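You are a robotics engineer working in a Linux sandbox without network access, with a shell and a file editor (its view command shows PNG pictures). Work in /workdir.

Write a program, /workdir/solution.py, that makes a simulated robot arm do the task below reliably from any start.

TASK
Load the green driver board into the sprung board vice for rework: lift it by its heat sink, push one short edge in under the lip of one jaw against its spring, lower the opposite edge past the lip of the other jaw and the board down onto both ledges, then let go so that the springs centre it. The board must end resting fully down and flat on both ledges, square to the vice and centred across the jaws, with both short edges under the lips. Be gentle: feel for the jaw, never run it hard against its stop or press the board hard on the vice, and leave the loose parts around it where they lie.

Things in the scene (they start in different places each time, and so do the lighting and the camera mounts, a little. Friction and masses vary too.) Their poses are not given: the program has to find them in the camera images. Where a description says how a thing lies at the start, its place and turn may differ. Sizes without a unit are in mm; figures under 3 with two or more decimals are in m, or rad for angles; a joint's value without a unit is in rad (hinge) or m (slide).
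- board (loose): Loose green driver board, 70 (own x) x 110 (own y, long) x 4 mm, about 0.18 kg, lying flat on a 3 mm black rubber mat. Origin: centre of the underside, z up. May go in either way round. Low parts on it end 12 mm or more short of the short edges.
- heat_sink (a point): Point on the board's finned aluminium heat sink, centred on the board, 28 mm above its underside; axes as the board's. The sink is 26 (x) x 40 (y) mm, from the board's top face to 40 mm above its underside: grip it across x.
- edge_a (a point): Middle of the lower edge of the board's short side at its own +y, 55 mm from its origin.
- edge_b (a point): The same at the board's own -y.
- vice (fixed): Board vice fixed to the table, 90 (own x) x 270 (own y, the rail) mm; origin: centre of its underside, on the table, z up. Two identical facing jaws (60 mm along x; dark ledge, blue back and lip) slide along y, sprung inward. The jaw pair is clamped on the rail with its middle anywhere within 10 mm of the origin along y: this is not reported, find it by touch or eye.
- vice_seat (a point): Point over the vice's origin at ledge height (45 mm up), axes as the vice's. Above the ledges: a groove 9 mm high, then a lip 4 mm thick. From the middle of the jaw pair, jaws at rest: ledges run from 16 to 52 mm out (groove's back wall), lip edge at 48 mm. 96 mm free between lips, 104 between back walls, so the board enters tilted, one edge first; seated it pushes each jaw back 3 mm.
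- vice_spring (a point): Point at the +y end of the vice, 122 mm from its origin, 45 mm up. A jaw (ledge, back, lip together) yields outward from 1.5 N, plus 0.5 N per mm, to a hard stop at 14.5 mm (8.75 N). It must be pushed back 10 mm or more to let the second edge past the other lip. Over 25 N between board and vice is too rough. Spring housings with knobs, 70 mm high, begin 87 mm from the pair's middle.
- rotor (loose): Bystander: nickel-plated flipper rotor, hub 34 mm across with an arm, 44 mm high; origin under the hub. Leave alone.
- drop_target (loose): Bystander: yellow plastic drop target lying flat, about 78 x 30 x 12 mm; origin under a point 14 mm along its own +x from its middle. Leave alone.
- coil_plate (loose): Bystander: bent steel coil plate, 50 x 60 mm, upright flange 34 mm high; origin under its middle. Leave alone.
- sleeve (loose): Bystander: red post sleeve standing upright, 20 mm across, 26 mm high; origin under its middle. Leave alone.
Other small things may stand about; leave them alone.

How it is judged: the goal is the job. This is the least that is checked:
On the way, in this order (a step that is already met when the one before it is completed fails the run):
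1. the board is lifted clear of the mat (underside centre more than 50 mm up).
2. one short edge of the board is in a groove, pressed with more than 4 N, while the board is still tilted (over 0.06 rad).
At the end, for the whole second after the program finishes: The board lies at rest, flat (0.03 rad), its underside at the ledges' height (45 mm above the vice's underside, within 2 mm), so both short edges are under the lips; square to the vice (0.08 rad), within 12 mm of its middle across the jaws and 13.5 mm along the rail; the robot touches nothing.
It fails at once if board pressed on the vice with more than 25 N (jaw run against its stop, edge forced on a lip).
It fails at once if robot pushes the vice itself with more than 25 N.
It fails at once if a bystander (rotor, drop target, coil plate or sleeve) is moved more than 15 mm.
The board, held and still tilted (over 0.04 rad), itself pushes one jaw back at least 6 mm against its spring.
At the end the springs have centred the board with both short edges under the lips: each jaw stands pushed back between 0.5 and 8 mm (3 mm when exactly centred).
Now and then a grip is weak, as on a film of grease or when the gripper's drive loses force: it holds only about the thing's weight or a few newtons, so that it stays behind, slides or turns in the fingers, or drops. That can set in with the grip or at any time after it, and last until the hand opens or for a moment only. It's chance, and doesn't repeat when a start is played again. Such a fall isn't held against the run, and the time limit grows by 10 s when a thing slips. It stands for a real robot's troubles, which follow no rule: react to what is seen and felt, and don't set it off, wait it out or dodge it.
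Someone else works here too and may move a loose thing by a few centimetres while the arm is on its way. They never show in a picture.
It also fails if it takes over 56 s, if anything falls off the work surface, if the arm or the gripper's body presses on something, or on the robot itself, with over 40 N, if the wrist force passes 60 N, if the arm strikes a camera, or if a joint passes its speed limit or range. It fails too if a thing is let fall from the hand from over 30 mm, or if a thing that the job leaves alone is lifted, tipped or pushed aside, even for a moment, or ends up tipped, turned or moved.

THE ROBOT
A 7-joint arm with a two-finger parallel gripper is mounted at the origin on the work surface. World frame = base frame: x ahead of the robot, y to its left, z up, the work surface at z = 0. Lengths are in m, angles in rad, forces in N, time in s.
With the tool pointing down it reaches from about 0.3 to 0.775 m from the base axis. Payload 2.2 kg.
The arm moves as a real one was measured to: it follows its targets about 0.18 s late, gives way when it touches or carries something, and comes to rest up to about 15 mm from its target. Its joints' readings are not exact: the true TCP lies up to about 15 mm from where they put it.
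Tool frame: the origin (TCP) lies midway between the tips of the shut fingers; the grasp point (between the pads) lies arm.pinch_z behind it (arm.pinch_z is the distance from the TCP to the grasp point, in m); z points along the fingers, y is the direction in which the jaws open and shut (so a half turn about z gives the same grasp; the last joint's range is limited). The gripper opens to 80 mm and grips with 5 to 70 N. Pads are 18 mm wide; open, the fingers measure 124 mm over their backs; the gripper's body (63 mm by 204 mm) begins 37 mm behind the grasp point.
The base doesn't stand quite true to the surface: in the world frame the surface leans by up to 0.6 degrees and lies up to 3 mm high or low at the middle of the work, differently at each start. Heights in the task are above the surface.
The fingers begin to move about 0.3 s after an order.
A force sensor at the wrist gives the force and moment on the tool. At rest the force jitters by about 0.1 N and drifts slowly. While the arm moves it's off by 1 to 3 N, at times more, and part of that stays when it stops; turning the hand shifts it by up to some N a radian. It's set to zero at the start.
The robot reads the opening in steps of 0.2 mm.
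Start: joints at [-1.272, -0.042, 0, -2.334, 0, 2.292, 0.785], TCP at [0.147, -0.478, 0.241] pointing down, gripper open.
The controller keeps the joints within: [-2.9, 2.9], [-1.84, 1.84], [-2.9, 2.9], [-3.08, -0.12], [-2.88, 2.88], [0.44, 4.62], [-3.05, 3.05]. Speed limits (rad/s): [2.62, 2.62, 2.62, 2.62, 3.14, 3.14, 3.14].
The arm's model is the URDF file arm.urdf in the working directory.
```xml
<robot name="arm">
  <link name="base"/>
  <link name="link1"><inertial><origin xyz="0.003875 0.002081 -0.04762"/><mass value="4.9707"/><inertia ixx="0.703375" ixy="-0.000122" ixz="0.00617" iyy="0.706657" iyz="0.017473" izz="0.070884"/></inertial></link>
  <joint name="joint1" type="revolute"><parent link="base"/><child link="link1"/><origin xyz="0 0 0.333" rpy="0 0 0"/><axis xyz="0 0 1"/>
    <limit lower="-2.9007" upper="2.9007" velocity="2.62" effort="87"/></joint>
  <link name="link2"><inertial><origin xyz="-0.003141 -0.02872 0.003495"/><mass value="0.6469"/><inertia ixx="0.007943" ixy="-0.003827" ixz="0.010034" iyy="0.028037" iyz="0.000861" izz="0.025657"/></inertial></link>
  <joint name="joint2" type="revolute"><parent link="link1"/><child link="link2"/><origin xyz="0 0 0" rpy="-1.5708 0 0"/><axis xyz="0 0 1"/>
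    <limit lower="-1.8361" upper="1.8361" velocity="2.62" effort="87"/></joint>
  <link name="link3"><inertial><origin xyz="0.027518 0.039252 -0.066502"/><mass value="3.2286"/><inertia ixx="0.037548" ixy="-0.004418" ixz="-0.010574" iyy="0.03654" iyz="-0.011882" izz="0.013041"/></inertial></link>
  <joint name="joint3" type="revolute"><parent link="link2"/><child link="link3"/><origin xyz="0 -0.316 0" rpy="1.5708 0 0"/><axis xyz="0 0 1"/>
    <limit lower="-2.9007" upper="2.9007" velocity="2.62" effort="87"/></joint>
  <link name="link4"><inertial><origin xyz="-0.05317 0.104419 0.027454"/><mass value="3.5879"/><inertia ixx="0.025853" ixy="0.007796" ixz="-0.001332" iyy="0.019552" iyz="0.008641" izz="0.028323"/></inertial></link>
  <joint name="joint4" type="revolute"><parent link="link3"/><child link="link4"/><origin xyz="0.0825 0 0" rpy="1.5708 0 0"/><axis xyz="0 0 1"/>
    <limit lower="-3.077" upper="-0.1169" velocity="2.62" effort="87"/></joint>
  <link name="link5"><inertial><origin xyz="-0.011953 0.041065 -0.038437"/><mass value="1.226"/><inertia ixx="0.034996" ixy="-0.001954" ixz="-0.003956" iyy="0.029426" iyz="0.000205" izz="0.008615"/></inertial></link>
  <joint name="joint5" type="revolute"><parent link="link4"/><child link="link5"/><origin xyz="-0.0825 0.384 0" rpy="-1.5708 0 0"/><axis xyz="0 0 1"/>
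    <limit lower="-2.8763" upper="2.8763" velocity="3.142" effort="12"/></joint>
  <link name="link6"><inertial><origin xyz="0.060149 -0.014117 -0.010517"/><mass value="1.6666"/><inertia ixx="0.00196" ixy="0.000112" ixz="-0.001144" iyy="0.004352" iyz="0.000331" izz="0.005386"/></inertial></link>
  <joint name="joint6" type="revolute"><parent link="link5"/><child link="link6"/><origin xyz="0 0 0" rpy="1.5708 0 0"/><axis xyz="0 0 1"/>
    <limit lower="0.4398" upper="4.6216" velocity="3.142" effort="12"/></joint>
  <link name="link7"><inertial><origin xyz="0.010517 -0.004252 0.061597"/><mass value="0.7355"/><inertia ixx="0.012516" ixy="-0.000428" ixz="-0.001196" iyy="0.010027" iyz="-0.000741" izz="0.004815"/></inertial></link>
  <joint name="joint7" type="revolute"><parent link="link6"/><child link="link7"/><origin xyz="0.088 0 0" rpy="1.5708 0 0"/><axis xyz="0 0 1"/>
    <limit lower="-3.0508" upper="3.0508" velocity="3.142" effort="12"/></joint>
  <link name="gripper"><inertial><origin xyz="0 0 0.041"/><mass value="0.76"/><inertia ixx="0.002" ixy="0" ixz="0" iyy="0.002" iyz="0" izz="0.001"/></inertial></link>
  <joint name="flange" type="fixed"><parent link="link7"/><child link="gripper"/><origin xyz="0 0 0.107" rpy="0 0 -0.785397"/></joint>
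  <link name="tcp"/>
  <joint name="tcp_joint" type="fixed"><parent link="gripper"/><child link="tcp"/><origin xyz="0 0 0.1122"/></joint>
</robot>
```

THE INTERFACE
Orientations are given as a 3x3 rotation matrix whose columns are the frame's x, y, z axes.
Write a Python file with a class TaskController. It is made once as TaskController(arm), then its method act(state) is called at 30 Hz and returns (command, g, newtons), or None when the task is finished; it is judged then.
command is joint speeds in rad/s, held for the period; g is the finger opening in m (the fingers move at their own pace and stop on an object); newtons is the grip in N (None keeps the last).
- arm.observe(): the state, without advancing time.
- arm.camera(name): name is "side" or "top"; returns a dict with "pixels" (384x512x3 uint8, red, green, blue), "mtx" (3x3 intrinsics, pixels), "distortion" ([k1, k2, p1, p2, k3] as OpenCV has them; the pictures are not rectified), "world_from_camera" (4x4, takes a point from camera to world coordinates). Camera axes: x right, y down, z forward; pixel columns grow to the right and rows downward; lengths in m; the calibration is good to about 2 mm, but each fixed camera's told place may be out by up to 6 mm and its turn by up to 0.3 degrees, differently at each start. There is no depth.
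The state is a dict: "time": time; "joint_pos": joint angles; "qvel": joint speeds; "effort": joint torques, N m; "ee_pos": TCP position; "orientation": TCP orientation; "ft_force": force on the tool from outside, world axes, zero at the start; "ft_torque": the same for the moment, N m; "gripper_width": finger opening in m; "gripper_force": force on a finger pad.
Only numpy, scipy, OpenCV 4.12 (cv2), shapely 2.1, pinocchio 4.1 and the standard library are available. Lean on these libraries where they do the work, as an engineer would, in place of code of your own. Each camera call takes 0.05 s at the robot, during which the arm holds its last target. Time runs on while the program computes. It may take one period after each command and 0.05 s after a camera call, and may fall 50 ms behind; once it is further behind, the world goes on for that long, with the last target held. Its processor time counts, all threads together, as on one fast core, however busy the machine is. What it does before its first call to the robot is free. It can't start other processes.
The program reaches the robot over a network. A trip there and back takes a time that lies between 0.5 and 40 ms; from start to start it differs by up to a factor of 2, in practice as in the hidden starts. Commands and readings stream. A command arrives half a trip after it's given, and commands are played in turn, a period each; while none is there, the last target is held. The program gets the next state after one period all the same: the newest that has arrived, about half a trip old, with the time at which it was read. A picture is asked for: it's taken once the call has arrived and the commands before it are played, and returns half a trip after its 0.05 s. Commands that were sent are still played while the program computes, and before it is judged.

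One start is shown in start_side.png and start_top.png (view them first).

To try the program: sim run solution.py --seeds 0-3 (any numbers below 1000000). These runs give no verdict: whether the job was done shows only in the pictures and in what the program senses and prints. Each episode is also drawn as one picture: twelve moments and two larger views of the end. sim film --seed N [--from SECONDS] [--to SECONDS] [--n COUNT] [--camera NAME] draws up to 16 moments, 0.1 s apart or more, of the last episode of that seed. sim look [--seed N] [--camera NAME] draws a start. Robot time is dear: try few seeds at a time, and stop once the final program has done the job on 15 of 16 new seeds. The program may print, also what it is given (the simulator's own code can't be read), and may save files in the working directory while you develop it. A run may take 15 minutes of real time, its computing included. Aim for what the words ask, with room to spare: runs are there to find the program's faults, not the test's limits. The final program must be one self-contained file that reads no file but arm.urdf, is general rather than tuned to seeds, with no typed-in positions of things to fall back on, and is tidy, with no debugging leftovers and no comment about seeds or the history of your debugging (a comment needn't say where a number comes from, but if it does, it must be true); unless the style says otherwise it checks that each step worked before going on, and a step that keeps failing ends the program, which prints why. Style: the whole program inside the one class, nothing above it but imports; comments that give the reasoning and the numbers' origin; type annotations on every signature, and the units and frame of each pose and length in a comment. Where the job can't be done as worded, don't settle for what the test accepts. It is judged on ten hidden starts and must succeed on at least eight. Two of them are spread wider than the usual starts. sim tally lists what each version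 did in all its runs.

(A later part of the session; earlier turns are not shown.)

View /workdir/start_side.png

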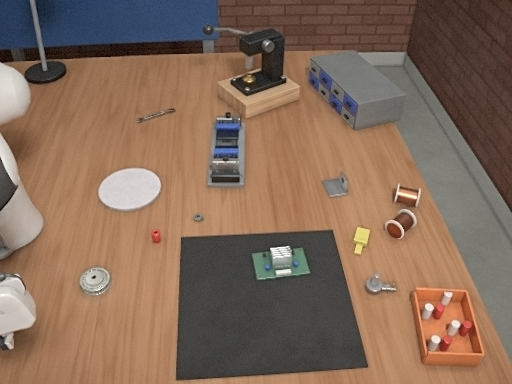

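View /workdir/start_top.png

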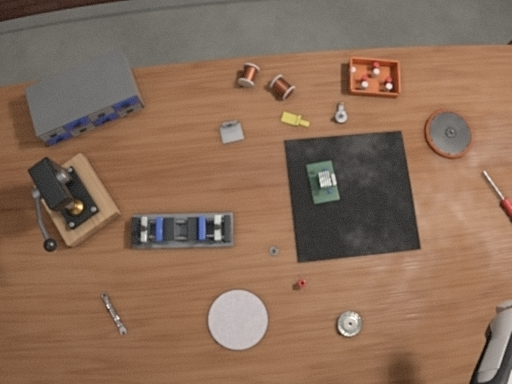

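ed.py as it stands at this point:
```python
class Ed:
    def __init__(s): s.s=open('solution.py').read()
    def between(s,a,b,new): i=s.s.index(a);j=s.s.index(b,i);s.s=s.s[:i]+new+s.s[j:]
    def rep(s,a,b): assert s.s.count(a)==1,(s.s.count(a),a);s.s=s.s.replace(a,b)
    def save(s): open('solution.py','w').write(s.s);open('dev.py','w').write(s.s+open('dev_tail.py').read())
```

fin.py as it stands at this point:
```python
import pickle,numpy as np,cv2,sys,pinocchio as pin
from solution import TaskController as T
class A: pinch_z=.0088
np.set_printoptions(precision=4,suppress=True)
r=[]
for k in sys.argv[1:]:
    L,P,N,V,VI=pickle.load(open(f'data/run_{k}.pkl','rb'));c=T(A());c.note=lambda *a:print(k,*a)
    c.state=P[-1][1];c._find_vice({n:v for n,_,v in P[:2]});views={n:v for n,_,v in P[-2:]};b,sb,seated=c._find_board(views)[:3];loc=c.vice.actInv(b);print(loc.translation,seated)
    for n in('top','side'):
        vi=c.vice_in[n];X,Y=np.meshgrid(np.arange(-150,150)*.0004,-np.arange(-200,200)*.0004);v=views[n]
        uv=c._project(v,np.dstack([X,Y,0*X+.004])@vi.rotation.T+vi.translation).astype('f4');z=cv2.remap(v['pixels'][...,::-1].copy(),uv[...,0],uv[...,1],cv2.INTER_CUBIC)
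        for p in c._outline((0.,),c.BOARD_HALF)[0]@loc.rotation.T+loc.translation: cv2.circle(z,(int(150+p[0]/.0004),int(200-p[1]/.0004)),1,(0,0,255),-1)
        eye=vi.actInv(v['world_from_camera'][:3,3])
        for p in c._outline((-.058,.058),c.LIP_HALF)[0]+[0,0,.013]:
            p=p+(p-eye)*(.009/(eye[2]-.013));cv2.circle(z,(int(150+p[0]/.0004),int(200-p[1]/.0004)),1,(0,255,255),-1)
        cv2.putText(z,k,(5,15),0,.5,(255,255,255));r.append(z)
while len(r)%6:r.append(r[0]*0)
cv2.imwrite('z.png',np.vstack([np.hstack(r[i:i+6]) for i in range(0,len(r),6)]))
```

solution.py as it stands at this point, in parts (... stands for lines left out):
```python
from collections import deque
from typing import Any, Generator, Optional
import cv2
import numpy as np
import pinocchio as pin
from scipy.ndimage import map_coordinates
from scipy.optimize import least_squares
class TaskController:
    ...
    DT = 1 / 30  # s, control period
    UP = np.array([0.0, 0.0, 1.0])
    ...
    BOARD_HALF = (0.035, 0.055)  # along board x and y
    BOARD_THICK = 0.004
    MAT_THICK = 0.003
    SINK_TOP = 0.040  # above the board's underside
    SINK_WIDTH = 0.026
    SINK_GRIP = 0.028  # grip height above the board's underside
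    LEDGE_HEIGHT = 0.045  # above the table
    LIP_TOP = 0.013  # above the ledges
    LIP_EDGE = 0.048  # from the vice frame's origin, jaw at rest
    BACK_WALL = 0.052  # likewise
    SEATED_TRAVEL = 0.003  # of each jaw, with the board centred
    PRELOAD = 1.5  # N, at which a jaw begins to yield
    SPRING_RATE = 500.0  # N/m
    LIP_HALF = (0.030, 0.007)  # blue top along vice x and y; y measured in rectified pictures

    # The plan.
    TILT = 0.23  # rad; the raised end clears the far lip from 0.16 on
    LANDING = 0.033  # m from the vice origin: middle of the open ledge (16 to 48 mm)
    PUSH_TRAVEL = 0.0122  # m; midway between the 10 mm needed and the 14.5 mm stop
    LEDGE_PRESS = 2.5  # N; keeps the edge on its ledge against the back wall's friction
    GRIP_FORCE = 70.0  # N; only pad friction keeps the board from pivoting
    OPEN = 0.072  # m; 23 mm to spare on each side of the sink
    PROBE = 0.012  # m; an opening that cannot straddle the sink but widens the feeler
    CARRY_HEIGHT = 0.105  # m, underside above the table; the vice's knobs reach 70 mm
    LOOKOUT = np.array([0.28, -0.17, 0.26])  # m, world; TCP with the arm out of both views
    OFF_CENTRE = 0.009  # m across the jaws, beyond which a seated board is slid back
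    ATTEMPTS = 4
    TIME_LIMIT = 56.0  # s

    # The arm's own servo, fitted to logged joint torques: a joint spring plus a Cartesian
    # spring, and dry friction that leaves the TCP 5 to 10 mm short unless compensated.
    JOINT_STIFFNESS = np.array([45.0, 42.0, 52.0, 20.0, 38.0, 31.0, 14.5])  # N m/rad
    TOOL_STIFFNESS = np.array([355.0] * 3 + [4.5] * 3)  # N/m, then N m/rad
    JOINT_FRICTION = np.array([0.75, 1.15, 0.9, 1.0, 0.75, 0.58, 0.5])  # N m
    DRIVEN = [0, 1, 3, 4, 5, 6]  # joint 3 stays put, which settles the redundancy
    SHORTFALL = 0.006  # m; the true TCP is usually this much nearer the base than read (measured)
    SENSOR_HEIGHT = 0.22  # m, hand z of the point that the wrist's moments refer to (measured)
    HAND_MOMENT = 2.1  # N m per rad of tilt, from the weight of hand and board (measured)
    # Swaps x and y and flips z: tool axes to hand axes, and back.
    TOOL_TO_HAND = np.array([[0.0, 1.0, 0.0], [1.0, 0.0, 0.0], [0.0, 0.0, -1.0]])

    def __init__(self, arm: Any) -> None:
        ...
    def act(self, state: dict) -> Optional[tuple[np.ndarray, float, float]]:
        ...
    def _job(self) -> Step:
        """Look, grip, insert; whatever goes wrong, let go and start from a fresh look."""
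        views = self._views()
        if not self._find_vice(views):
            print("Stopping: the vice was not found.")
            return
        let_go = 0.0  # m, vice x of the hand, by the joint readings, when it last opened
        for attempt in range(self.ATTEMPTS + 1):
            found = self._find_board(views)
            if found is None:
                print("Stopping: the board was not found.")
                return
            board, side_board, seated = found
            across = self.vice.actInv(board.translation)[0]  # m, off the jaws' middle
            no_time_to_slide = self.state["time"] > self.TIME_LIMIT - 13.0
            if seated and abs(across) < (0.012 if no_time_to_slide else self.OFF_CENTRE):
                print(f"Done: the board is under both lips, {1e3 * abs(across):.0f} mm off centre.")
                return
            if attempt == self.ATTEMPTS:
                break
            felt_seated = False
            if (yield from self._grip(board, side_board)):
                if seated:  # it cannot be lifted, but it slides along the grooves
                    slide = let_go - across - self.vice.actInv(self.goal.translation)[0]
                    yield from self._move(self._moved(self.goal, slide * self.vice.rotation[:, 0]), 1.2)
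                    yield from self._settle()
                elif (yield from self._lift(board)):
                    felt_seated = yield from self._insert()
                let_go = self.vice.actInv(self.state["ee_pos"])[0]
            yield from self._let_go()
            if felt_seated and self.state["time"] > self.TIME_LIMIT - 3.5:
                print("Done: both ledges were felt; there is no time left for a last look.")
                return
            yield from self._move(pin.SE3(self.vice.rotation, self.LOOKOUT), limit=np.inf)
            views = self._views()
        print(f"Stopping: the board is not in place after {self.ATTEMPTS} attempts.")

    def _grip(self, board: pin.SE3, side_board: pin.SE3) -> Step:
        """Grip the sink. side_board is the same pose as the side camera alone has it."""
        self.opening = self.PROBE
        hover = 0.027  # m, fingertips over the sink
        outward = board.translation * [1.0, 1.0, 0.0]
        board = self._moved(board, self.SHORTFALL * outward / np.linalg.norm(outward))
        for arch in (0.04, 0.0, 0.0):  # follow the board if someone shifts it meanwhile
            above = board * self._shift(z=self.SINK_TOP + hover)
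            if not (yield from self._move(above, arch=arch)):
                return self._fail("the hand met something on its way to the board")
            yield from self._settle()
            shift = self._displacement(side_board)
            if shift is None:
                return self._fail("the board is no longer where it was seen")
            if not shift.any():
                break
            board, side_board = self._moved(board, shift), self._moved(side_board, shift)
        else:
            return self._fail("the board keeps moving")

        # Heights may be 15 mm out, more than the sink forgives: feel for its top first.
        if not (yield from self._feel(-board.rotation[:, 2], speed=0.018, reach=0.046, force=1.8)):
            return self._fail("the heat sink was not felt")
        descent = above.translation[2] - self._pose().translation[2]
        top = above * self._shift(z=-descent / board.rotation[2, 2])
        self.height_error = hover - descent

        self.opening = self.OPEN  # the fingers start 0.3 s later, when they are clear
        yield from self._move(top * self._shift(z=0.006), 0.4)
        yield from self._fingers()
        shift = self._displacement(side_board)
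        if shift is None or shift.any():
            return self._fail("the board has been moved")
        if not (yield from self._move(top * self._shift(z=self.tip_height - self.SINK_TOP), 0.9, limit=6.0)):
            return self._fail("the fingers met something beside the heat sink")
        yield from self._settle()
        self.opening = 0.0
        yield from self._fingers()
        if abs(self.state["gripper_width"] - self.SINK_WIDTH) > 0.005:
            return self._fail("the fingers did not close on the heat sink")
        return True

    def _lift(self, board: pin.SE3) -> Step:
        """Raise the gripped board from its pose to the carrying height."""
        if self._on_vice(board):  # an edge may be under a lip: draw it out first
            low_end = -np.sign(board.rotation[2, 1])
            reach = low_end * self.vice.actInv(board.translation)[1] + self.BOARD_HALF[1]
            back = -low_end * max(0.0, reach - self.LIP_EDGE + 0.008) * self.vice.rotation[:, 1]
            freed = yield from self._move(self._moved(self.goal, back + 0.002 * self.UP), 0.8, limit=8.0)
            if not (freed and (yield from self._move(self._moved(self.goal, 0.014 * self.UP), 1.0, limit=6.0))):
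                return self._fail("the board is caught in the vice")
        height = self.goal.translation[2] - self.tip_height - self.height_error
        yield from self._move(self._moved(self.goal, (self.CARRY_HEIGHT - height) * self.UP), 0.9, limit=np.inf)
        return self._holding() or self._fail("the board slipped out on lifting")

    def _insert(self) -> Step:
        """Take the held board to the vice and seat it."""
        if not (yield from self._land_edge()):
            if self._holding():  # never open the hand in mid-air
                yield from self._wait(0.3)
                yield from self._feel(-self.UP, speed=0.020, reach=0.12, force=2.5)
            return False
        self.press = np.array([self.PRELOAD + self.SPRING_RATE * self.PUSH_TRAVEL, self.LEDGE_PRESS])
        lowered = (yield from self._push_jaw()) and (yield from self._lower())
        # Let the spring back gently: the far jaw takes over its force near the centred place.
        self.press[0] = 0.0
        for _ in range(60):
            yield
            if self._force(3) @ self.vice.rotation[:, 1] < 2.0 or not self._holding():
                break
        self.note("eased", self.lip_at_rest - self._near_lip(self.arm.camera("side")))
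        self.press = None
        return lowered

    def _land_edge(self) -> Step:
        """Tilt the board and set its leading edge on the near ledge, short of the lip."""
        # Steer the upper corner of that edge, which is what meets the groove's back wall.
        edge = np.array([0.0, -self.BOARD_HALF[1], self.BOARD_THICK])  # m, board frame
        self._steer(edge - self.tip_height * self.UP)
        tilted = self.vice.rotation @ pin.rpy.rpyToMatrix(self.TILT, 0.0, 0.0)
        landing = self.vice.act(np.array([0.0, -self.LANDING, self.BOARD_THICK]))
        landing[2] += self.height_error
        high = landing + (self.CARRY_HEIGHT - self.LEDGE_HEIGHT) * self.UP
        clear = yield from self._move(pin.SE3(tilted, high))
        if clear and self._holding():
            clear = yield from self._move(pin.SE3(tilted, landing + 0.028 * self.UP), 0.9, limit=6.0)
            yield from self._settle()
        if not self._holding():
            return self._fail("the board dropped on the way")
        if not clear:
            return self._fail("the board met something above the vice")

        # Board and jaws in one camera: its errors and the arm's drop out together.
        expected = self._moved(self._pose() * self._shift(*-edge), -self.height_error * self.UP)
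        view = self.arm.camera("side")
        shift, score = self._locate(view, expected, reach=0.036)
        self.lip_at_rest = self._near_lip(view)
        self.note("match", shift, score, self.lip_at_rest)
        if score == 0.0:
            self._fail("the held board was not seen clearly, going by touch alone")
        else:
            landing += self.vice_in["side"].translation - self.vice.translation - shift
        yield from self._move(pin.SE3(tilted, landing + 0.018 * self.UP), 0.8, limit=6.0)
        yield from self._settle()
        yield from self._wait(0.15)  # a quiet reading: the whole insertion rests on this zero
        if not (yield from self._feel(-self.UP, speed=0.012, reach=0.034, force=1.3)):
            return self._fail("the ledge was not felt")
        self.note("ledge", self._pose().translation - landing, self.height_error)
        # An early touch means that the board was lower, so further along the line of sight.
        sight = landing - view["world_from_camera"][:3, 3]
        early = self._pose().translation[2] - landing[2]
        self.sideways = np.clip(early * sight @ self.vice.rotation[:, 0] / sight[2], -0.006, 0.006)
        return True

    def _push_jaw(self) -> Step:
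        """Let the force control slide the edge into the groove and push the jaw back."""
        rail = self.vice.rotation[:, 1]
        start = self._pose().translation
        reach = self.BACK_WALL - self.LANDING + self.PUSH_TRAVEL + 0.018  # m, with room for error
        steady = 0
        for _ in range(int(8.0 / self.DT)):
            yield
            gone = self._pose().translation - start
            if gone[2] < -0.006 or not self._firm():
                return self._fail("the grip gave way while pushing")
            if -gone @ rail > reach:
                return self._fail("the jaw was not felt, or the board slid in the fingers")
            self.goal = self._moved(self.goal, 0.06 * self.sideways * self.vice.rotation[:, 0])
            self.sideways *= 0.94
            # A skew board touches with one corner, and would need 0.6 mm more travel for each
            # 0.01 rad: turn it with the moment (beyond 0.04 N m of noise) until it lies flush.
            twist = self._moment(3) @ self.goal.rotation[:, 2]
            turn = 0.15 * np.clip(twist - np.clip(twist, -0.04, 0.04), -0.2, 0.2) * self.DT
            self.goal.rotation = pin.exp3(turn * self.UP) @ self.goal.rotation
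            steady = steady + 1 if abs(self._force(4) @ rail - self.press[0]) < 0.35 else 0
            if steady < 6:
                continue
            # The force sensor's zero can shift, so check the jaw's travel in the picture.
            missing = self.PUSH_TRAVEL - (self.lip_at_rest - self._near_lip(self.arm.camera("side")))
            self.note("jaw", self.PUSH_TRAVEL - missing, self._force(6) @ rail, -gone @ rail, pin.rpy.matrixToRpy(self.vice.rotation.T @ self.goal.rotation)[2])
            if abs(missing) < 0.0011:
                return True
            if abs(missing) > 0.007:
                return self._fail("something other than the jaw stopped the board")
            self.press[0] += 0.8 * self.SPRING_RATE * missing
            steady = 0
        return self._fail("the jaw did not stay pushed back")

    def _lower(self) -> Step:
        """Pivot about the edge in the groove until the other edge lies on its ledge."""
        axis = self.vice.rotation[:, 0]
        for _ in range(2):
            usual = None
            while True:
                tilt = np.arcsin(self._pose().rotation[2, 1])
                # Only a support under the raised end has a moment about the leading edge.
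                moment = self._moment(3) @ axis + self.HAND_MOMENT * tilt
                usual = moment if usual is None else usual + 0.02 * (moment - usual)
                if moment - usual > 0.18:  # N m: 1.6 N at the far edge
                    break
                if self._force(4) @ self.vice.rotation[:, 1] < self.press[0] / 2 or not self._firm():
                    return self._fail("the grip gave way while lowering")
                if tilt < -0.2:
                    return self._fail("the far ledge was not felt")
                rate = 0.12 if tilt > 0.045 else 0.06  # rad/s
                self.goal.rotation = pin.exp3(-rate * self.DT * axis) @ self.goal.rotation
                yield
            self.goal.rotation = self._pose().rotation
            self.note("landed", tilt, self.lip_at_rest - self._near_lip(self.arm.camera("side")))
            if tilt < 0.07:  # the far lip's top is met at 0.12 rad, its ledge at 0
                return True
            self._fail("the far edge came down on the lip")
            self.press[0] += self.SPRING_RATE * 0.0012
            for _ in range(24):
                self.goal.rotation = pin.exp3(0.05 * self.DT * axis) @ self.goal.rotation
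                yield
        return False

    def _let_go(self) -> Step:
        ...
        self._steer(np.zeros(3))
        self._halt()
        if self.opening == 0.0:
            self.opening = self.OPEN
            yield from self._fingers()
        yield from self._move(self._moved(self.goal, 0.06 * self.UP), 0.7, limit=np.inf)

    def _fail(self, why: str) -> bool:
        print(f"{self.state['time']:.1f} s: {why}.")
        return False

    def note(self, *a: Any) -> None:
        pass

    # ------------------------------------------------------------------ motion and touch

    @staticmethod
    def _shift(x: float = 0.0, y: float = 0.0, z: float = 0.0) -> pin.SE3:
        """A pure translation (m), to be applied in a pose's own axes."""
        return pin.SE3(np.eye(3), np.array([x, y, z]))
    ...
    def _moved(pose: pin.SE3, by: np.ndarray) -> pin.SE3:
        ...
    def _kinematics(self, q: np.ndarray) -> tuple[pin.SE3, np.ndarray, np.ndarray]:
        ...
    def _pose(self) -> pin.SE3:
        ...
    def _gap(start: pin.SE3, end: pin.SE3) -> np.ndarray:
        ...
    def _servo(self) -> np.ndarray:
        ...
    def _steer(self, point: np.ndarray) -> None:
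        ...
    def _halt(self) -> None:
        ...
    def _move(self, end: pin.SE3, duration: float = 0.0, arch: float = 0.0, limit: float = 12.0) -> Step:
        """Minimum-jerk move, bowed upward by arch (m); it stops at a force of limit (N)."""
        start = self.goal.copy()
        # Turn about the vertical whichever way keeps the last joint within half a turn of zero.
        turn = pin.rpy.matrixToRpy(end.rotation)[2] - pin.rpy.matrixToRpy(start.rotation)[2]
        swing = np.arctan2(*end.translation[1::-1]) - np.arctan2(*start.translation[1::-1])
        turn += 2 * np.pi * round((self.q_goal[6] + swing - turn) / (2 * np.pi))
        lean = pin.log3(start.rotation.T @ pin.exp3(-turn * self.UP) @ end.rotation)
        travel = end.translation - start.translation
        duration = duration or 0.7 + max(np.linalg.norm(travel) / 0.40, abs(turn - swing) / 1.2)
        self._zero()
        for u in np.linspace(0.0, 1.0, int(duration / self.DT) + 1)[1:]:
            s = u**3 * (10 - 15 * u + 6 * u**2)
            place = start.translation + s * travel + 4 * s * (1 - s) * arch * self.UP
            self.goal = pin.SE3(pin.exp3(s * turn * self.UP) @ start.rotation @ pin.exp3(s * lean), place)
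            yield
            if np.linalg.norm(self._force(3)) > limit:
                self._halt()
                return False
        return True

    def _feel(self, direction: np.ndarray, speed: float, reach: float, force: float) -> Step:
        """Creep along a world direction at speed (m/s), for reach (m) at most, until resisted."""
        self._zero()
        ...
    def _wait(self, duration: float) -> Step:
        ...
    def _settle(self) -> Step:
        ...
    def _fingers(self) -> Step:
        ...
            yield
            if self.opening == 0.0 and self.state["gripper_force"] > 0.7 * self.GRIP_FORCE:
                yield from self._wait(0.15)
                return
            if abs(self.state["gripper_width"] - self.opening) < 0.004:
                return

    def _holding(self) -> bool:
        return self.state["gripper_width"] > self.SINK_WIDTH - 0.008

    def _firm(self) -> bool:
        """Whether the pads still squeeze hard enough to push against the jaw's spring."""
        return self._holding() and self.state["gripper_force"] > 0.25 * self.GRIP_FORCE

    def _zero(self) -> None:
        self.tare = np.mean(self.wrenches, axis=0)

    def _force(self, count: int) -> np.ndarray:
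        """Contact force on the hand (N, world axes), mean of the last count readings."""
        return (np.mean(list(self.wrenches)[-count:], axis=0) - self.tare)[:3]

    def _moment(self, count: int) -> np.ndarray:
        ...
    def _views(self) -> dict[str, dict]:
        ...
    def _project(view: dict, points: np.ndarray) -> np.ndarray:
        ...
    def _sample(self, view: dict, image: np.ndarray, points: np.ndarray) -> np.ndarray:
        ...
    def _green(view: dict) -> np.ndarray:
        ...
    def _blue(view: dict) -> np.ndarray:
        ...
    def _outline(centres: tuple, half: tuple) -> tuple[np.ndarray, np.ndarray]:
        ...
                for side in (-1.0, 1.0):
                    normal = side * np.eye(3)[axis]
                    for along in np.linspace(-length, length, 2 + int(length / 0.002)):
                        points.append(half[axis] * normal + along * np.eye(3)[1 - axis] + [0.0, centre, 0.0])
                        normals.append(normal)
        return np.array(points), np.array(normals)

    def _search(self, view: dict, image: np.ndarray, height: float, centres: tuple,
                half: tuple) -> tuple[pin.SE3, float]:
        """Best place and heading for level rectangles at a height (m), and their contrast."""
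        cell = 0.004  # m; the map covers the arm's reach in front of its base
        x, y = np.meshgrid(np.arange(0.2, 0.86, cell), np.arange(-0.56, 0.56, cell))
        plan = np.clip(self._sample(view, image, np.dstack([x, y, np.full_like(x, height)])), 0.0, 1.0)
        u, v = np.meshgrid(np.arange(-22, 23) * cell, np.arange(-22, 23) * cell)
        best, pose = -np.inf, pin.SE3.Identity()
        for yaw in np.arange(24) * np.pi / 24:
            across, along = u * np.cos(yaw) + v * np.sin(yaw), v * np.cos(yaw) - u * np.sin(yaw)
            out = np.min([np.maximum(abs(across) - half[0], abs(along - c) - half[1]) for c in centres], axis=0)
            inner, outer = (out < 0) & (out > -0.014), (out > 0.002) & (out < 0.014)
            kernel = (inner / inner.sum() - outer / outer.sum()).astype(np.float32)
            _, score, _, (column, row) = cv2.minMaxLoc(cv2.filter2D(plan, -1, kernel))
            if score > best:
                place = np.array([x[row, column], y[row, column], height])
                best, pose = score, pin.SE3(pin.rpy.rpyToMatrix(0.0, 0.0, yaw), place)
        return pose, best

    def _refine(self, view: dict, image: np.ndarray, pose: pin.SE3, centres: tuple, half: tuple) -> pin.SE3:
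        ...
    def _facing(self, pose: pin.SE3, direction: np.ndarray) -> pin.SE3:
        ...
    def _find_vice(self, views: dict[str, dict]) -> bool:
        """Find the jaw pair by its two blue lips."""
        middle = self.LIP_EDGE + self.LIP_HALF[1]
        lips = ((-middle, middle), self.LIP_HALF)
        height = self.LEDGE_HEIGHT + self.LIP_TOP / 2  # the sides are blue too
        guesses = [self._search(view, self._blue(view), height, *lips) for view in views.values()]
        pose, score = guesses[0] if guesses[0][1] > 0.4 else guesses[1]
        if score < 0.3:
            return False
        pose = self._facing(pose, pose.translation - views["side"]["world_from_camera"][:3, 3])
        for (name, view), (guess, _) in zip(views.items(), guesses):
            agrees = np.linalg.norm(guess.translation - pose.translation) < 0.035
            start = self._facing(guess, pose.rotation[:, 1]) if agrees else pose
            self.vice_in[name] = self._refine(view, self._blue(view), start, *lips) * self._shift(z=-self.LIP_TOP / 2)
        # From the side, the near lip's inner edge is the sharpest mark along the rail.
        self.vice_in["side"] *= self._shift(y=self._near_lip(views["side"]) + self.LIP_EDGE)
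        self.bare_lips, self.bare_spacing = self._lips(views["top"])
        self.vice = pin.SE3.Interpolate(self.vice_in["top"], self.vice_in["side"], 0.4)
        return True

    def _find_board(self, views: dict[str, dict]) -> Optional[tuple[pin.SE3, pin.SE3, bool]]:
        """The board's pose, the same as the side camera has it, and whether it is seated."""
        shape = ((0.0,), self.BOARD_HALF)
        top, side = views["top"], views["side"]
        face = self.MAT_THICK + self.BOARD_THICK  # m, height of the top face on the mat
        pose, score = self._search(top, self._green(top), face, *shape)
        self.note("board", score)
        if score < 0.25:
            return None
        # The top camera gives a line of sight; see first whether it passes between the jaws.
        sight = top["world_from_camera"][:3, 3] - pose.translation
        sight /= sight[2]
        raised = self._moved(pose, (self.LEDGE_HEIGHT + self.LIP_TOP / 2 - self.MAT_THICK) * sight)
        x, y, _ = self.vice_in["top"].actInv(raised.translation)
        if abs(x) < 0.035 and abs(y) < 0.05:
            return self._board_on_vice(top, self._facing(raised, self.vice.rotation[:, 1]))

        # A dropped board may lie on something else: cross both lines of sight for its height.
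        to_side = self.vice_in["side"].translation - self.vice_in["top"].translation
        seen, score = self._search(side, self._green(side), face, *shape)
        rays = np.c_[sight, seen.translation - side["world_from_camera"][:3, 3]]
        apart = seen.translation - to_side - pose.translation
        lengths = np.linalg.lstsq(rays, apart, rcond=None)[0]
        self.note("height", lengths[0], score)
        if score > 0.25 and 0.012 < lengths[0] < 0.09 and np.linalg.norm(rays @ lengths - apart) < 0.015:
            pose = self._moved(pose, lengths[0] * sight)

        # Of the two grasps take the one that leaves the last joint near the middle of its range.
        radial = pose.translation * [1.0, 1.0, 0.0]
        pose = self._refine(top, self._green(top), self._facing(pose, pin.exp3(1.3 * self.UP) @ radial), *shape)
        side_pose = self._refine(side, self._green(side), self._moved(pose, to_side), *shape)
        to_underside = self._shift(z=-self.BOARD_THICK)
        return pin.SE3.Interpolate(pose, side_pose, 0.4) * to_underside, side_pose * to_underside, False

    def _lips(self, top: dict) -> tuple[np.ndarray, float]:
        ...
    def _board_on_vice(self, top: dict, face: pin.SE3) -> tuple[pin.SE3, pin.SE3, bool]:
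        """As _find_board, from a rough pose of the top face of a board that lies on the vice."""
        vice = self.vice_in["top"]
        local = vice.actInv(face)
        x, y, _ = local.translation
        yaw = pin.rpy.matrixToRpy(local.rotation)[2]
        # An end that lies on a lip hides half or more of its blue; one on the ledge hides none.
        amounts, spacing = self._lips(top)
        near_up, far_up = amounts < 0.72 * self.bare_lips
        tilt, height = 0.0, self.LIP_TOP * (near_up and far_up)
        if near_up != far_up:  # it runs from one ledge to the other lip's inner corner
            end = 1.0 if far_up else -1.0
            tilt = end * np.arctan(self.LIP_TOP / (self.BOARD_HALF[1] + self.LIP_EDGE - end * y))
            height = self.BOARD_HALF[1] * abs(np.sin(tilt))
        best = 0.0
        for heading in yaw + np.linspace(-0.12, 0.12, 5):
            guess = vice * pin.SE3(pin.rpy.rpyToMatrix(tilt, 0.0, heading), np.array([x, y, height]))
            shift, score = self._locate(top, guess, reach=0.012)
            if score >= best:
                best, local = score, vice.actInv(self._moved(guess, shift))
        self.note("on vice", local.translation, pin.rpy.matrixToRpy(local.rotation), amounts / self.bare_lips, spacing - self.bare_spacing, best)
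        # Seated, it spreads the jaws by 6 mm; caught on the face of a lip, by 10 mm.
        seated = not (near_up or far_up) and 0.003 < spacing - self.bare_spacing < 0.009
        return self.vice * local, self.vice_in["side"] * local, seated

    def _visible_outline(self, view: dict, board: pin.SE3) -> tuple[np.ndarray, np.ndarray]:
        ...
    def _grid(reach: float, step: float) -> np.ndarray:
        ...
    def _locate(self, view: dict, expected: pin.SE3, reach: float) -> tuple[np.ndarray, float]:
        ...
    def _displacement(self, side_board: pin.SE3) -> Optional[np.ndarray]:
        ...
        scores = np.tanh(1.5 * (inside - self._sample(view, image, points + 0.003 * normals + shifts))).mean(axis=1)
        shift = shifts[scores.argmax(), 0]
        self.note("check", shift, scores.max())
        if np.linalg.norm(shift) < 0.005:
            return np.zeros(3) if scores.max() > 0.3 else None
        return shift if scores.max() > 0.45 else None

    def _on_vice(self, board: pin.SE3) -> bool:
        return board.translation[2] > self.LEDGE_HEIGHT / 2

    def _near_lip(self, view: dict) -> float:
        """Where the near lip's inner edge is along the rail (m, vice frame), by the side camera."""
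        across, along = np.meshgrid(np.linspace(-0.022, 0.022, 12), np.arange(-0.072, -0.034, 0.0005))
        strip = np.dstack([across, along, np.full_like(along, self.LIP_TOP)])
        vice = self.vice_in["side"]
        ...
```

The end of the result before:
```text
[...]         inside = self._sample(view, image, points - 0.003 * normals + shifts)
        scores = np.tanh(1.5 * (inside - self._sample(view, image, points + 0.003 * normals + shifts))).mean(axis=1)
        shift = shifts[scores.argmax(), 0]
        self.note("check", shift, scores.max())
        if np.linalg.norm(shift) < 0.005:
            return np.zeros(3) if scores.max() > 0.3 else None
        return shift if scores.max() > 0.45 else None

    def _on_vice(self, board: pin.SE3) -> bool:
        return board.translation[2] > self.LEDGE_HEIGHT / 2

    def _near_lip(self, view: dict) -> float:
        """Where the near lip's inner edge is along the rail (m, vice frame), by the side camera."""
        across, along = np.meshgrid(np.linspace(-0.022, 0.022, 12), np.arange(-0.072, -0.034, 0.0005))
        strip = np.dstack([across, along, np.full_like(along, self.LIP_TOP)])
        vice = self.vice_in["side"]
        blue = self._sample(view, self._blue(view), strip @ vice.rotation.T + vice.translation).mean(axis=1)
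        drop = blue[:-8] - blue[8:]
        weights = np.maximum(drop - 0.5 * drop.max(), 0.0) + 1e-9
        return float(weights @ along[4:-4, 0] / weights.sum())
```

```bash
cd /workdir; cp solution.py sol_notes.py; python3 - <<'E'
from ed import Ed
import re
e=Ed();rep=e.rep
rep("    def note(self, *a: Any) -> None:\n        pass\n\n","")
e.s=re.sub(r"^ *self\.note\(.*\n","",e.s,flags=re.M)
rep("SHORTFALL = 0.006","SHORTFALL = 0.008")
rep('''        # Seated, it spreads the jaws by 6 mm; caught on the face of a lip, by 10 mm.
        seated = not (near_up or far_up) and 0.003 < spacing - self.bare_spacing < 0.009
''','''        # Seated, it spreads the jaws by 6 mm; caught on the face of a lip, by 10 mm. Its green
        # eats into the inner edges of the blue, which adds 2 to 3.6 mm (measured).
        spread = spacing - self.bare_spacing - 0.0028
        seated = not (near_up or far_up) and 0.002 < spread < 0.0084
''')
rep("    SEATED_TRAVEL = 0.003  # of each jaw, with the board centred\n","")
rep("low_end = -np.sign(board.rotation[2, 1])","low_end = -np.sign(round(board.rotation[2, 1], 2))  # along vice y; 0 if it lies level")
e.between("        self.opening = 0.0\n        yield from self._fingers()\n        if abs(","    def _lift(",'''        for _ in range(2):
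            self.opening = 0.0
            yield from self._fingers()
            if abs(self.state["gripper_width"] - self.SINK_WIDTH) > 0.005:
                return self._fail("the fingers did not close on the heat sink")
            if self._firm():
                return True
            self._report("the grip is weak, gripping anew")
            self.opening = self.OPEN
            yield from self._fingers()
        return self._fail("the grip stays weak")

''')
e.between("        height = self.goal.translation[2] - self.tip_height","        self.press = np.array([self.PRE",'''        start = self.goal.copy()
        rise = self.CARRY_HEIGHT - (start.translation[2] - self.tip_height - self.height_error)
        yield from self._move(self._moved(start, rise * self.UP), 0.9, limit=np.inf)
        if self._firm():
            return True
        if self._holding():
            yield from self._move(self._moved(start, 0.025 * self.UP), 0.9, limit=6.0)
            yield from self._set_down()
        return self._fail("the grip gave way on lifting")

    def _set_down(self) -> Step:
        """Lower a board that is still held until something bears it, so that it is not let fall."""
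        if self._holding():
            yield from self._wait(0.4)
            yield from self._feel(-self.UP, speed=0.020, reach=0.12, force=2.5)

    def _insert(self) -> Step:
        """Take the held board to the vice and seat it."""
        if not (yield from self._land_edge()):
            yield from self._set_down()
            return False
''')
rep('''    def _fail(self, why: str) -> bool:
        print(f"{self.state['time']:.1f} s: {why}.")
        return False
''','''    def _report(self, news: str) -> None:
        print(f"{self.state['time']:.1f} s: {news}.")

    def _fail(self, why: str) -> bool:
        self._report(why)
        return False
''')
rep('self._fail("the held board was not seen clearly','self._report("the held board was not seen clearly')
rep('self._fail("the far edge came down on the lip")','self._report("the far edge came down on the lip, pushing 1.2 mm further")')
rep('''            missing = self.PUSH_TRAVEL - (self.lip_at_rest - self._near_lip(self.arm.camera("side")))
            if abs(missing) < 0.0011:
''','''            travel = self.lip_at_rest - self._near_lip(self.arm.camera("side"))  # m
            missing = self.PUSH_TRAVEL - travel
            if abs(missing) < 0.0011:
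                self._report(f"the near jaw is pushed back {1e3 * travel:.1f} mm")
''')
rep('''meet''' if False else '''its ledge at 0
                return True''','''its ledge at 0
                self._report(f"the far edge is down, with the hand tilted {tilt:.3f} rad")
                return True''')
rep('''    def _search(self, view: dict, image: np.ndarray, height: float, centres: tuple,
                half: tuple) -> tuple[pin.SE3, float]:
        """Best place and heading for level rectangles at a height (m), and their contrast."""''','''    def _search(self, view: dict, image: np.ndarray, height: float, centres: tuple, half: tuple,
                near: Optional[np.ndarray] = None) -> tuple[pin.SE3, float]:
        """Best place and heading for level rectangles at a height (m), and their contrast (0 to 1);
        anywhere, or within 30 mm of the world point near."""''')
rep("        u, v = np.meshgrid(np.arange(-22","        allowed = None if near is None else np.uint8(np.hypot(x - near[0], y - near[1]) < 0.03)\n        u, v = np.meshgrid(np.arange(-22")
rep("cv2.minMaxLoc(cv2.filter2D(plan, -1, kernel))","cv2.minMaxLoc(cv2.filter2D(plan, -1, kernel), allowed)")
e.between("        guesses = [self._search(view, self._blue","        # From the side, the near",'''        # Other things are blue too: let each camera propose a place and the other second it.
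        proposals = []
        for first, second in (("top", "side"), ("side", "top")):
            pose, score = self._search(views[first], self._blue(views[first]), height, *lips)
            other, support = self._search(views[second], self._blue(views[second]), height, *lips, pose.translation)
            proposals.append((score + support, {first: pose, second: other}))
        score, poses = max(proposals, key=lambda proposal: proposal[0])
        if score < 0.6:
            return False
        away = poses["top"].translation - views["side"]["world_from_camera"][:3, 3]
        poses["top"] = self._facing(poses["top"], away)
        for name, view in views.items():
            pose = self._refine(view, self._blue(view), self._facing(poses[name], poses["top"].rotation[:, 1]), *lips)
            self.vice_in[name] = pose * self._shift(z=-self.LIP_TOP / 2)
''')
rep("        self.vice = pin.SE3.Interpolate(","        # The side camera counts a little less: errors of height shift what it sees.\n        self.vice = pin.SE3.Interpolate(")
rep("    def _holding(self) -> bool:\n",'    def _holding(self) -> bool:\n        """Whether something still keeps the shut fingers apart."""\n')
rep("    def _zero(self) -> None:\n",'    def _zero(self) -> None:\n        """Take the latest wrist readings as zero; the sensor shifts with every move."""\n')
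rep("    def _on_vice(self, board: pin.SE3) -> bool:\n",'    def _on_vice(self, board: pin.SE3) -> bool:\n        """Whether a board pose is too high for the mat or the table."""\n')
rep("        tilted = self.vice.rotation @ pin.rpy.rpyToMatrix(self.TILT, 0.0, 0.0)\n        landing = self.vice.act(np.array([0.0, -self.LANDING, self.BOARD_THICK]))\n","        tilted = self.vice.rotation @ pin.rpy.rpyToMatrix(self.TILT, 0.0, 0.0)\n        landing = self.vice.act(np.array([0.0, -self.LANDING, self.BOARD_THICK]))  # m, world\n")
rep("        descent = above.translation[2] - self._pose().translation[2]\n        top = above * self._shift(z=-descent / board.rotation[2, 2])\n","        descent = above.translation[2] - self._pose().translation[2]  # m\n        top = above * self._shift(z=-descent / board.rotation[2, 2])  # hand pose touching the sink\n")
rep("self.TIME_LIMIT - 13.0\n","self.TIME_LIMIT - 13.0  # sliding takes about 12 s\n")
rep("        to_side = self.vice_in[\"side\"].translation - self.vice_in[\"top\"].translation\n","        to_side = self.vice_in[\"side\"].translation - self.vice_in[\"top\"].translation  # m, the cameras' discord\n")
e.save()
E
awk 'length>120' solution.py; python3 fin.py 37440 76332 69597 66460 26348 86377 56511 70805 69216; sed -n 268,440p solution.py; sim run solution.py --seeds 100-107
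```

```text
[-0.0047 -0.0034  0.    ] True
[-0.0037 -0.0027  0.    ] True
[ 0.004  -0.0032  0.    ] True
[-0.0024 -0.0042  0.    ] True
[ 0.0041 -0.0046  0.    ] True
[-0.0014 -0.0034  0.    ] True
[-0.0008 -0.0035  0.    ] True
[-0.0026 -0.0038  0.    ] True
[ 0.0022 -0.0012  0.    ] True
        # An early touch means that the board was lower, so further along the line of sight.
        sight = landing - view["world_from_camera"][:3, 3]
        early = self._pose().translation[2] - landing[2]
        self.sideways = np.clip(early * sight @ self.vice.rotation[:, 0] / sight[2], -0.006, 0.006)
        return True

    def _push_jaw(self) -> Step:
        """Let the force control slide the edge into the groove and push the jaw back."""
        rail = self.vice.rotation[:, 1]
        start = self._pose().translation
        reach = self.BACK_WALL - self.LANDING + self.PUSH_TRAVEL + 0.018  # m, with room for error
        steady = 0
        for _ in range(int(8.0 / self.DT)):
            yield
            gone = self._pose().translation - start
            if gone[2] < -0.006 or not self._firm():
                return self._fail("the grip gave way while pushing")
            if -gone @ rail > reach:
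                return self._fail("the jaw was not felt, or the board slid in the fingers")
            self.goal = self._moved(self.goal, 0.06 * self.sideways * self.vice.rotation[:, 0])
            self.sideways *= 0.94
            # A skew board touches with one corner, and would need 0.6 mm more travel for each
            # 0.01 rad: turn it with the moment (beyond 0.04 N m of noise) until it lies flush.
            twist = self._moment(3) @ self.goal.rotation[:, 2]
            turn = 0.15 * np.clip(twist - np.clip(twist, -0.04, 0.04), -0.2, 0.2) * self.DT
            self.goal.rotation = pin.exp3(turn * self.UP) @ self.goal.rotation
            steady = steady + 1 if abs(self._force(4) @ rail - self.press[0]) < 0.35 else 0
            if steady < 6:
                continue
            # The force sensor's zero can shift, so check the jaw's travel in the picture.
            travel = self.lip_at_rest - self._near_lip(self.arm.camera("side"))  # m
            missing = self.PUSH_TRAVEL - travel
            if abs(missing) < 0.0011:
                self._report(f"the near jaw is pushed back {1e3 * travel:.1f} mm")
                return True
            if abs(missing) > 0.007:
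                return self._fail("something other than the jaw stopped the board")
            self.press[0] += 0.8 * self.SPRING_RATE * missing
            steady = 0
        return self._fail("the jaw did not stay pushed back")

    def _lower(self) -> Step:
        """Pivot about the edge in the groove until the other edge lies on its ledge."""
        axis = self.vice.rotation[:, 0]
        for _ in range(2):
            usual = None
            while True:
                tilt = np.arcsin(self._pose().rotation[2, 1])
                # Only a support under the raised end has a moment about the leading edge.
                moment = self._moment(3) @ axis + self.HAND_MOMENT * tilt
                usual = moment if usual is None else usual + 0.02 * (moment - usual)
                if moment - usual > 0.18:  # N m: 1.6 N at the far edge
                    break
                if self._force(4) @ self.vice.rotation[:, 1] < self.press[0] / 2 or not self._firm():
                    return self._fail("the grip gave way while lowering")
                if tilt < -0.2:
                    return self._fail("the far ledge was not felt")
                rate = 0.12 if tilt > 0.045 else 0.06  # rad/s
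                self.goal.rotation = pin.exp3(-rate * self.DT * axis) @ self.goal.rotation
                yield
            self.goal.rotation = self._pose().rotation
            if tilt < 0.07:  # the far lip's top is met at 0.12 rad, its ledge at 0
                self._report(f"the far edge is down, with the hand tilted {tilt:.3f} rad")
                return True
            self._report("the far edge came down on the lip, pushing 1.2 mm further")
            self.press[0] += self.SPRING_RATE * 0.0012
            for _ in range(24):
                self.goal.rotation = pin.exp3(0.05 * self.DT * axis) @ self.goal.rotation
                yield
        return False

    def _let_go(self) -> Step:
        """Open the hand and rise straight up, clear of the sink."""
        self._steer(np.zeros(3))
        self._halt()
        if self.opening == 0.0:
            self.opening = self.OPEN
            yield from self._fingers()
        yield from self._move(self._moved(self.goal, 0.06 * self.UP), 0.7, limit=np.inf)

    def _report(self, news: str) -> None:
        print(f"{self.state['time']:.1f} s: {news}.")

    def _fail(self, why: str) -> bool:
        self._report(why)
        return False

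    # ------------------------------------------------------------------ motion and touch

    @staticmethod
    def _shift(x: float = 0.0, y: float = 0.0, z: float = 0.0) -> pin.SE3:
        """A pure translation (m), to be applied in a pose's own axes."""
        return pin.SE3(np.eye(3), np.array([x, y, z]))

    @staticmethod
    def _moved(pose: pin.SE3, by: np.ndarray) -> pin.SE3:
        """The pose displaced by a vector (m, world)."""
        return pin.SE3(pose.rotation, pose.translation + by)

    def _kinematics(self, q: np.ndarray) -> tuple[pin.SE3, np.ndarray, np.ndarray]:
        """Pose of the steered point, its Jacobian and the TCP's Jacobian (world axes)."""
        at_tcp = pin.computeFrameJacobian(self.model, self.data, q, self.tcp, pin.LOCAL_WORLD_ALIGNED)
        tool = pin.updateFramePlacement(self.model, self.data, self.tcp)
        axes = tool.rotation @ self.TOOL_TO_HAND
        lever = axes @ self.point
        at_point = np.vstack([at_tcp[:3] - pin.skew(lever) @ at_tcp[3:], at_tcp[3:]])
        return pin.SE3(axes, tool.translation + lever), at_point, at_tcp

    def _pose(self) -> pin.SE3:
        """Pose of the steered point by the joint readings."""
        return self._kinematics(np.asarray(self.state["joint_pos"]))[0]

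    @staticmethod
    def _gap(start: pin.SE3, end: pin.SE3) -> np.ndarray:
        """Translation (m) and rotation vector (rad) from start to end, world axes."""
        return np.r_[end.translation - start.translation, pin.log3(end.rotation @ start.rotation.T)]

    def _servo(self) -> np.ndarray:
        """Joint speeds (rad/s) that take the arm to self.goal in spite of its friction."""
        rail = self.vice.rotation[:, 1]
        if self.press is not None:
            # Admittance, in m/s for each N too many: quicker on the soft spring than on the ledge.
            force = self._force(2)
            yielding = np.clip(0.0035 * (force @ rail - self.press[0]), -0.012, 0.012) * rail
            yielding += np.clip(0.0015 * (force[2] - self.press[1]), -0.006, 0.012) * self.UP
            self.goal = self._moved(self.goal, yielding * self.DT)
        before = self.q_goal.copy()
        for _ in range(3):
            pose, jacobian, _ = self._kinematics(self.q_goal)
            self.q_goal[self.DRIVEN] += np.linalg.solve(jacobian[:, self.DRIVEN], self._gap(pose, self.goal))
        speed = (self.q_goal - before) / self.DT

        # The arm's 0.18 s lag is not an error: compare with a goal delayed and smoothed alike.
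        self.q_past.append(self.q_goal.copy())
        due_speed = 0.25 * (self.q_past[0] - self.q_due) / self.DT
        self.q_due += due_speed * self.DT
        pose, jacobian, at_tcp = self._kinematics(np.asarray(self.state["joint_pos"]))
        gap = self._gap(pose, self._kinematics(self.q_due)[0])
        load = np.zeros(7)  # N m
        if self.press is not None:
            gap[2] = 0.0
            # Carry the jaw's spring directly: the integral would lag and then overshoot.
            spring = np.clip(self._force(4) @ rail, 0.0, self.PRELOAD + self.SPRING_RATE * self.PUSH_TRAVEL)
            load = -spring * rail @ jacobian[:3]
        error = np.zeros(7)
        error[self.DRIVEN] = np.linalg.solve(jacobian[:, self.DRIVEN], gap)

        # Gains were tuned on a model of the servo. The integral rests during fast moves, and
        # only 85 % of the friction is fed forward so that the joints do not hunt.
        stiffness = np.diag(self.JOINT_STIFFNESS) + at_tcp.T @ (self.TOOL_STIFFNESS[:, None] * at_tcp)
        calm = 1.0 / (1.0 + (np.abs(speed).max() / 0.15) ** 2)
        lasting = np.clip(error, -0.006, 0.006) - np.clip(error, -0.0002, 0.0002)
        self.bias += 2.5 * calm * self.DT * stiffness @ lasting
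        friction = 0.85 * self.JOINT_FRICTION * np.clip(speed / 0.004 + error / 0.002, -1.0, 1.0)
        damping = 0.11 if self.press is None else 0.04  # s; more would chatter in contact
        target = self.q_goal + np.linalg.solve(stiffness, self.bias + friction + load)
        target += np.clip(0.6 * error + damping * (due_speed - self.state["qvel"]), -0.02, 0.02)
        target = np.clip(target, self.model.lowerPositionLimit + 0.03, self.model.upperPositionLimit - 0.03)
        command = (target - self.q_sent) / self.DT
        command /= max(1.0, np.abs(command).max() / 2.1)  # rad/s, 80 % of the lowest limit
        self.q_sent += command * self.DT
        return command

    def _steer(self, point: np.ndarray) -> None:
        """Steer another point (m, hand frame) from now on, without moving."""
        self.goal = self.goal * self._shift(*(point - self.point))
        self.point = point

    def _halt(self) -> None:
        """Give up the distance by which the goal is ahead of the arm."""
        self.goal = self._pose()
        for _ in range(3):
            pose, jacobian, _ = self._kinematics(self.q_goal)
seed 100: ran (25.36 s, 0.46 s of it while the program computed)
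  peaks (forces smoothed over 0.04 s; joint_speed as a share of its limit): {'wrist_N': 7.98, 'joint_speed': 0.48}
  printed:
    17.6 s: the near jaw is pushed back 11.4 mm.
    19.7 s: the far edge is down, with the hand tilted 0.017 rad.
    Done: the board is under both lips, 4 mm off centre.
seed 101: ran (26.82 s, 0.48 s of it while the program computed)
  peaks (forces smoothed over 0.04 s; joint_speed as a share of its limit): {'wrist_N': 8.18, 'joint_speed': 0.54}
  printed:
    19.1 s: the near jaw is pushed back 11.4 mm.
    21.1 s: the far edge is down, with the hand tilted 0.026 rad.
    Done: the board is under both lips, 3 mm off centre.
seed 102: ran (28.14 s, 0.45 s of it while the program computed)
  peaks (forces smoothed over 0.04 s; joint_speed as a share of its limit): {'wrist_N': 8.26, 'joint_speed': 0.57}; upsets: ['board was moved 26 mm at 1.6 s']
  printed:
    19.0 s: the near jaw is pushed back 11.8 mm.
    22.2 s: the far edge is down, with the hand tilted -0.050 rad.
    Done: the board is under both lips, 1 mm off centre.
seed 103: ran (26.51 s, 0.45 s of it while the program computed)
  peaks (forces smoothed over 0.04 s; joint_speed as a share of its limit): {'wrist_N': 7.99, 'joint_speed': 0.49}; upsets: ['board was moved 18 mm at 1.9 s']
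  printed:
    18.9 s: the near jaw is pushed back 11.8 mm.
    21.0 s: the far edge is down, with the hand tilted 0.021 rad.
    Done: the board is under both lips, 5 mm off centre.
seed 104: ran (26.17 s, 0.46 s of it while the program computed)
  peaks (forces smoothed over 0.04 s; joint_speed as a share of its limit): {'wrist_N': 8.22, 'joint_speed': 0.44}
  printed:
    17.8 s: the near jaw is pushed back 12.3 mm.
    20.4 s: the far edge is down, with the hand tilted -0.013 rad.
    Done: the board is under both lips, 1 mm off centre.
seed 105: ran (27.47 s, 0.45 s of it while the program computed)
  peaks (forces smoothed over 0.04 s; joint_speed as a share of its limit): {'wrist_N': 8.31, 'joint_speed': 0.53}; upsets: ['board was moved 29 mm at 1.8 s']
  printed:
    18.9 s: the near jaw is pushed back 11.8 mm.
    21.7 s: the far edge is down, with the hand tilted -0.034 rad.
    Done: the board is under both lips, 1 mm off centre.
seed 106: ran (25.5 s, 0.46 s of it while the program computed)
  peaks (forces smoothed over 0.04 s; joint_speed as a share of its limit): {'wrist_N': 8.22, 'joint_speed': 0.43}
  printed:
    17.4 s: the near jaw is pushed back 11.6 mm.
    19.8 s: the far edge is down, with the hand tilted -0.008 rad.
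    Done: the board is under both lips, 1 mm off centre.
seed 107: ran (26.16 s, 0.46 s of it while the program computed)
  peaks (forces smoothed over 0.04 s; joint_speed as a share of its limit): {'wrist_N': 8.31, 'joint_speed': 0.53}
  printed:
    18.3 s: the near jaw is pushed back 12.2 mm.
    20.5 s: the far edge is down, with the hand tilted 0.006 rad.
    Done: the board is under both lips, 1 mm off centre.
seed 100 drawn, picture: /workdir/pics/film_35_100.png
seed 101 drawn, picture: /workdir/pics/film_35_101.png
seed 102 drawn, picture: /workdir/pics/film_35_102.png
seed 103 drawn, picture: /workdir/pics/film_35_103.png
seed 104 drawn, picture: /workdir/pics/film_35_104.png
seed 105 drawn, picture: /workdir/pics/film_35_105.png
seed 106 drawn, picture: /workdir/pics/film_35_106.png
seed 107 drawn, picture: /workdir/pics/film_35_107.png
8 run
```

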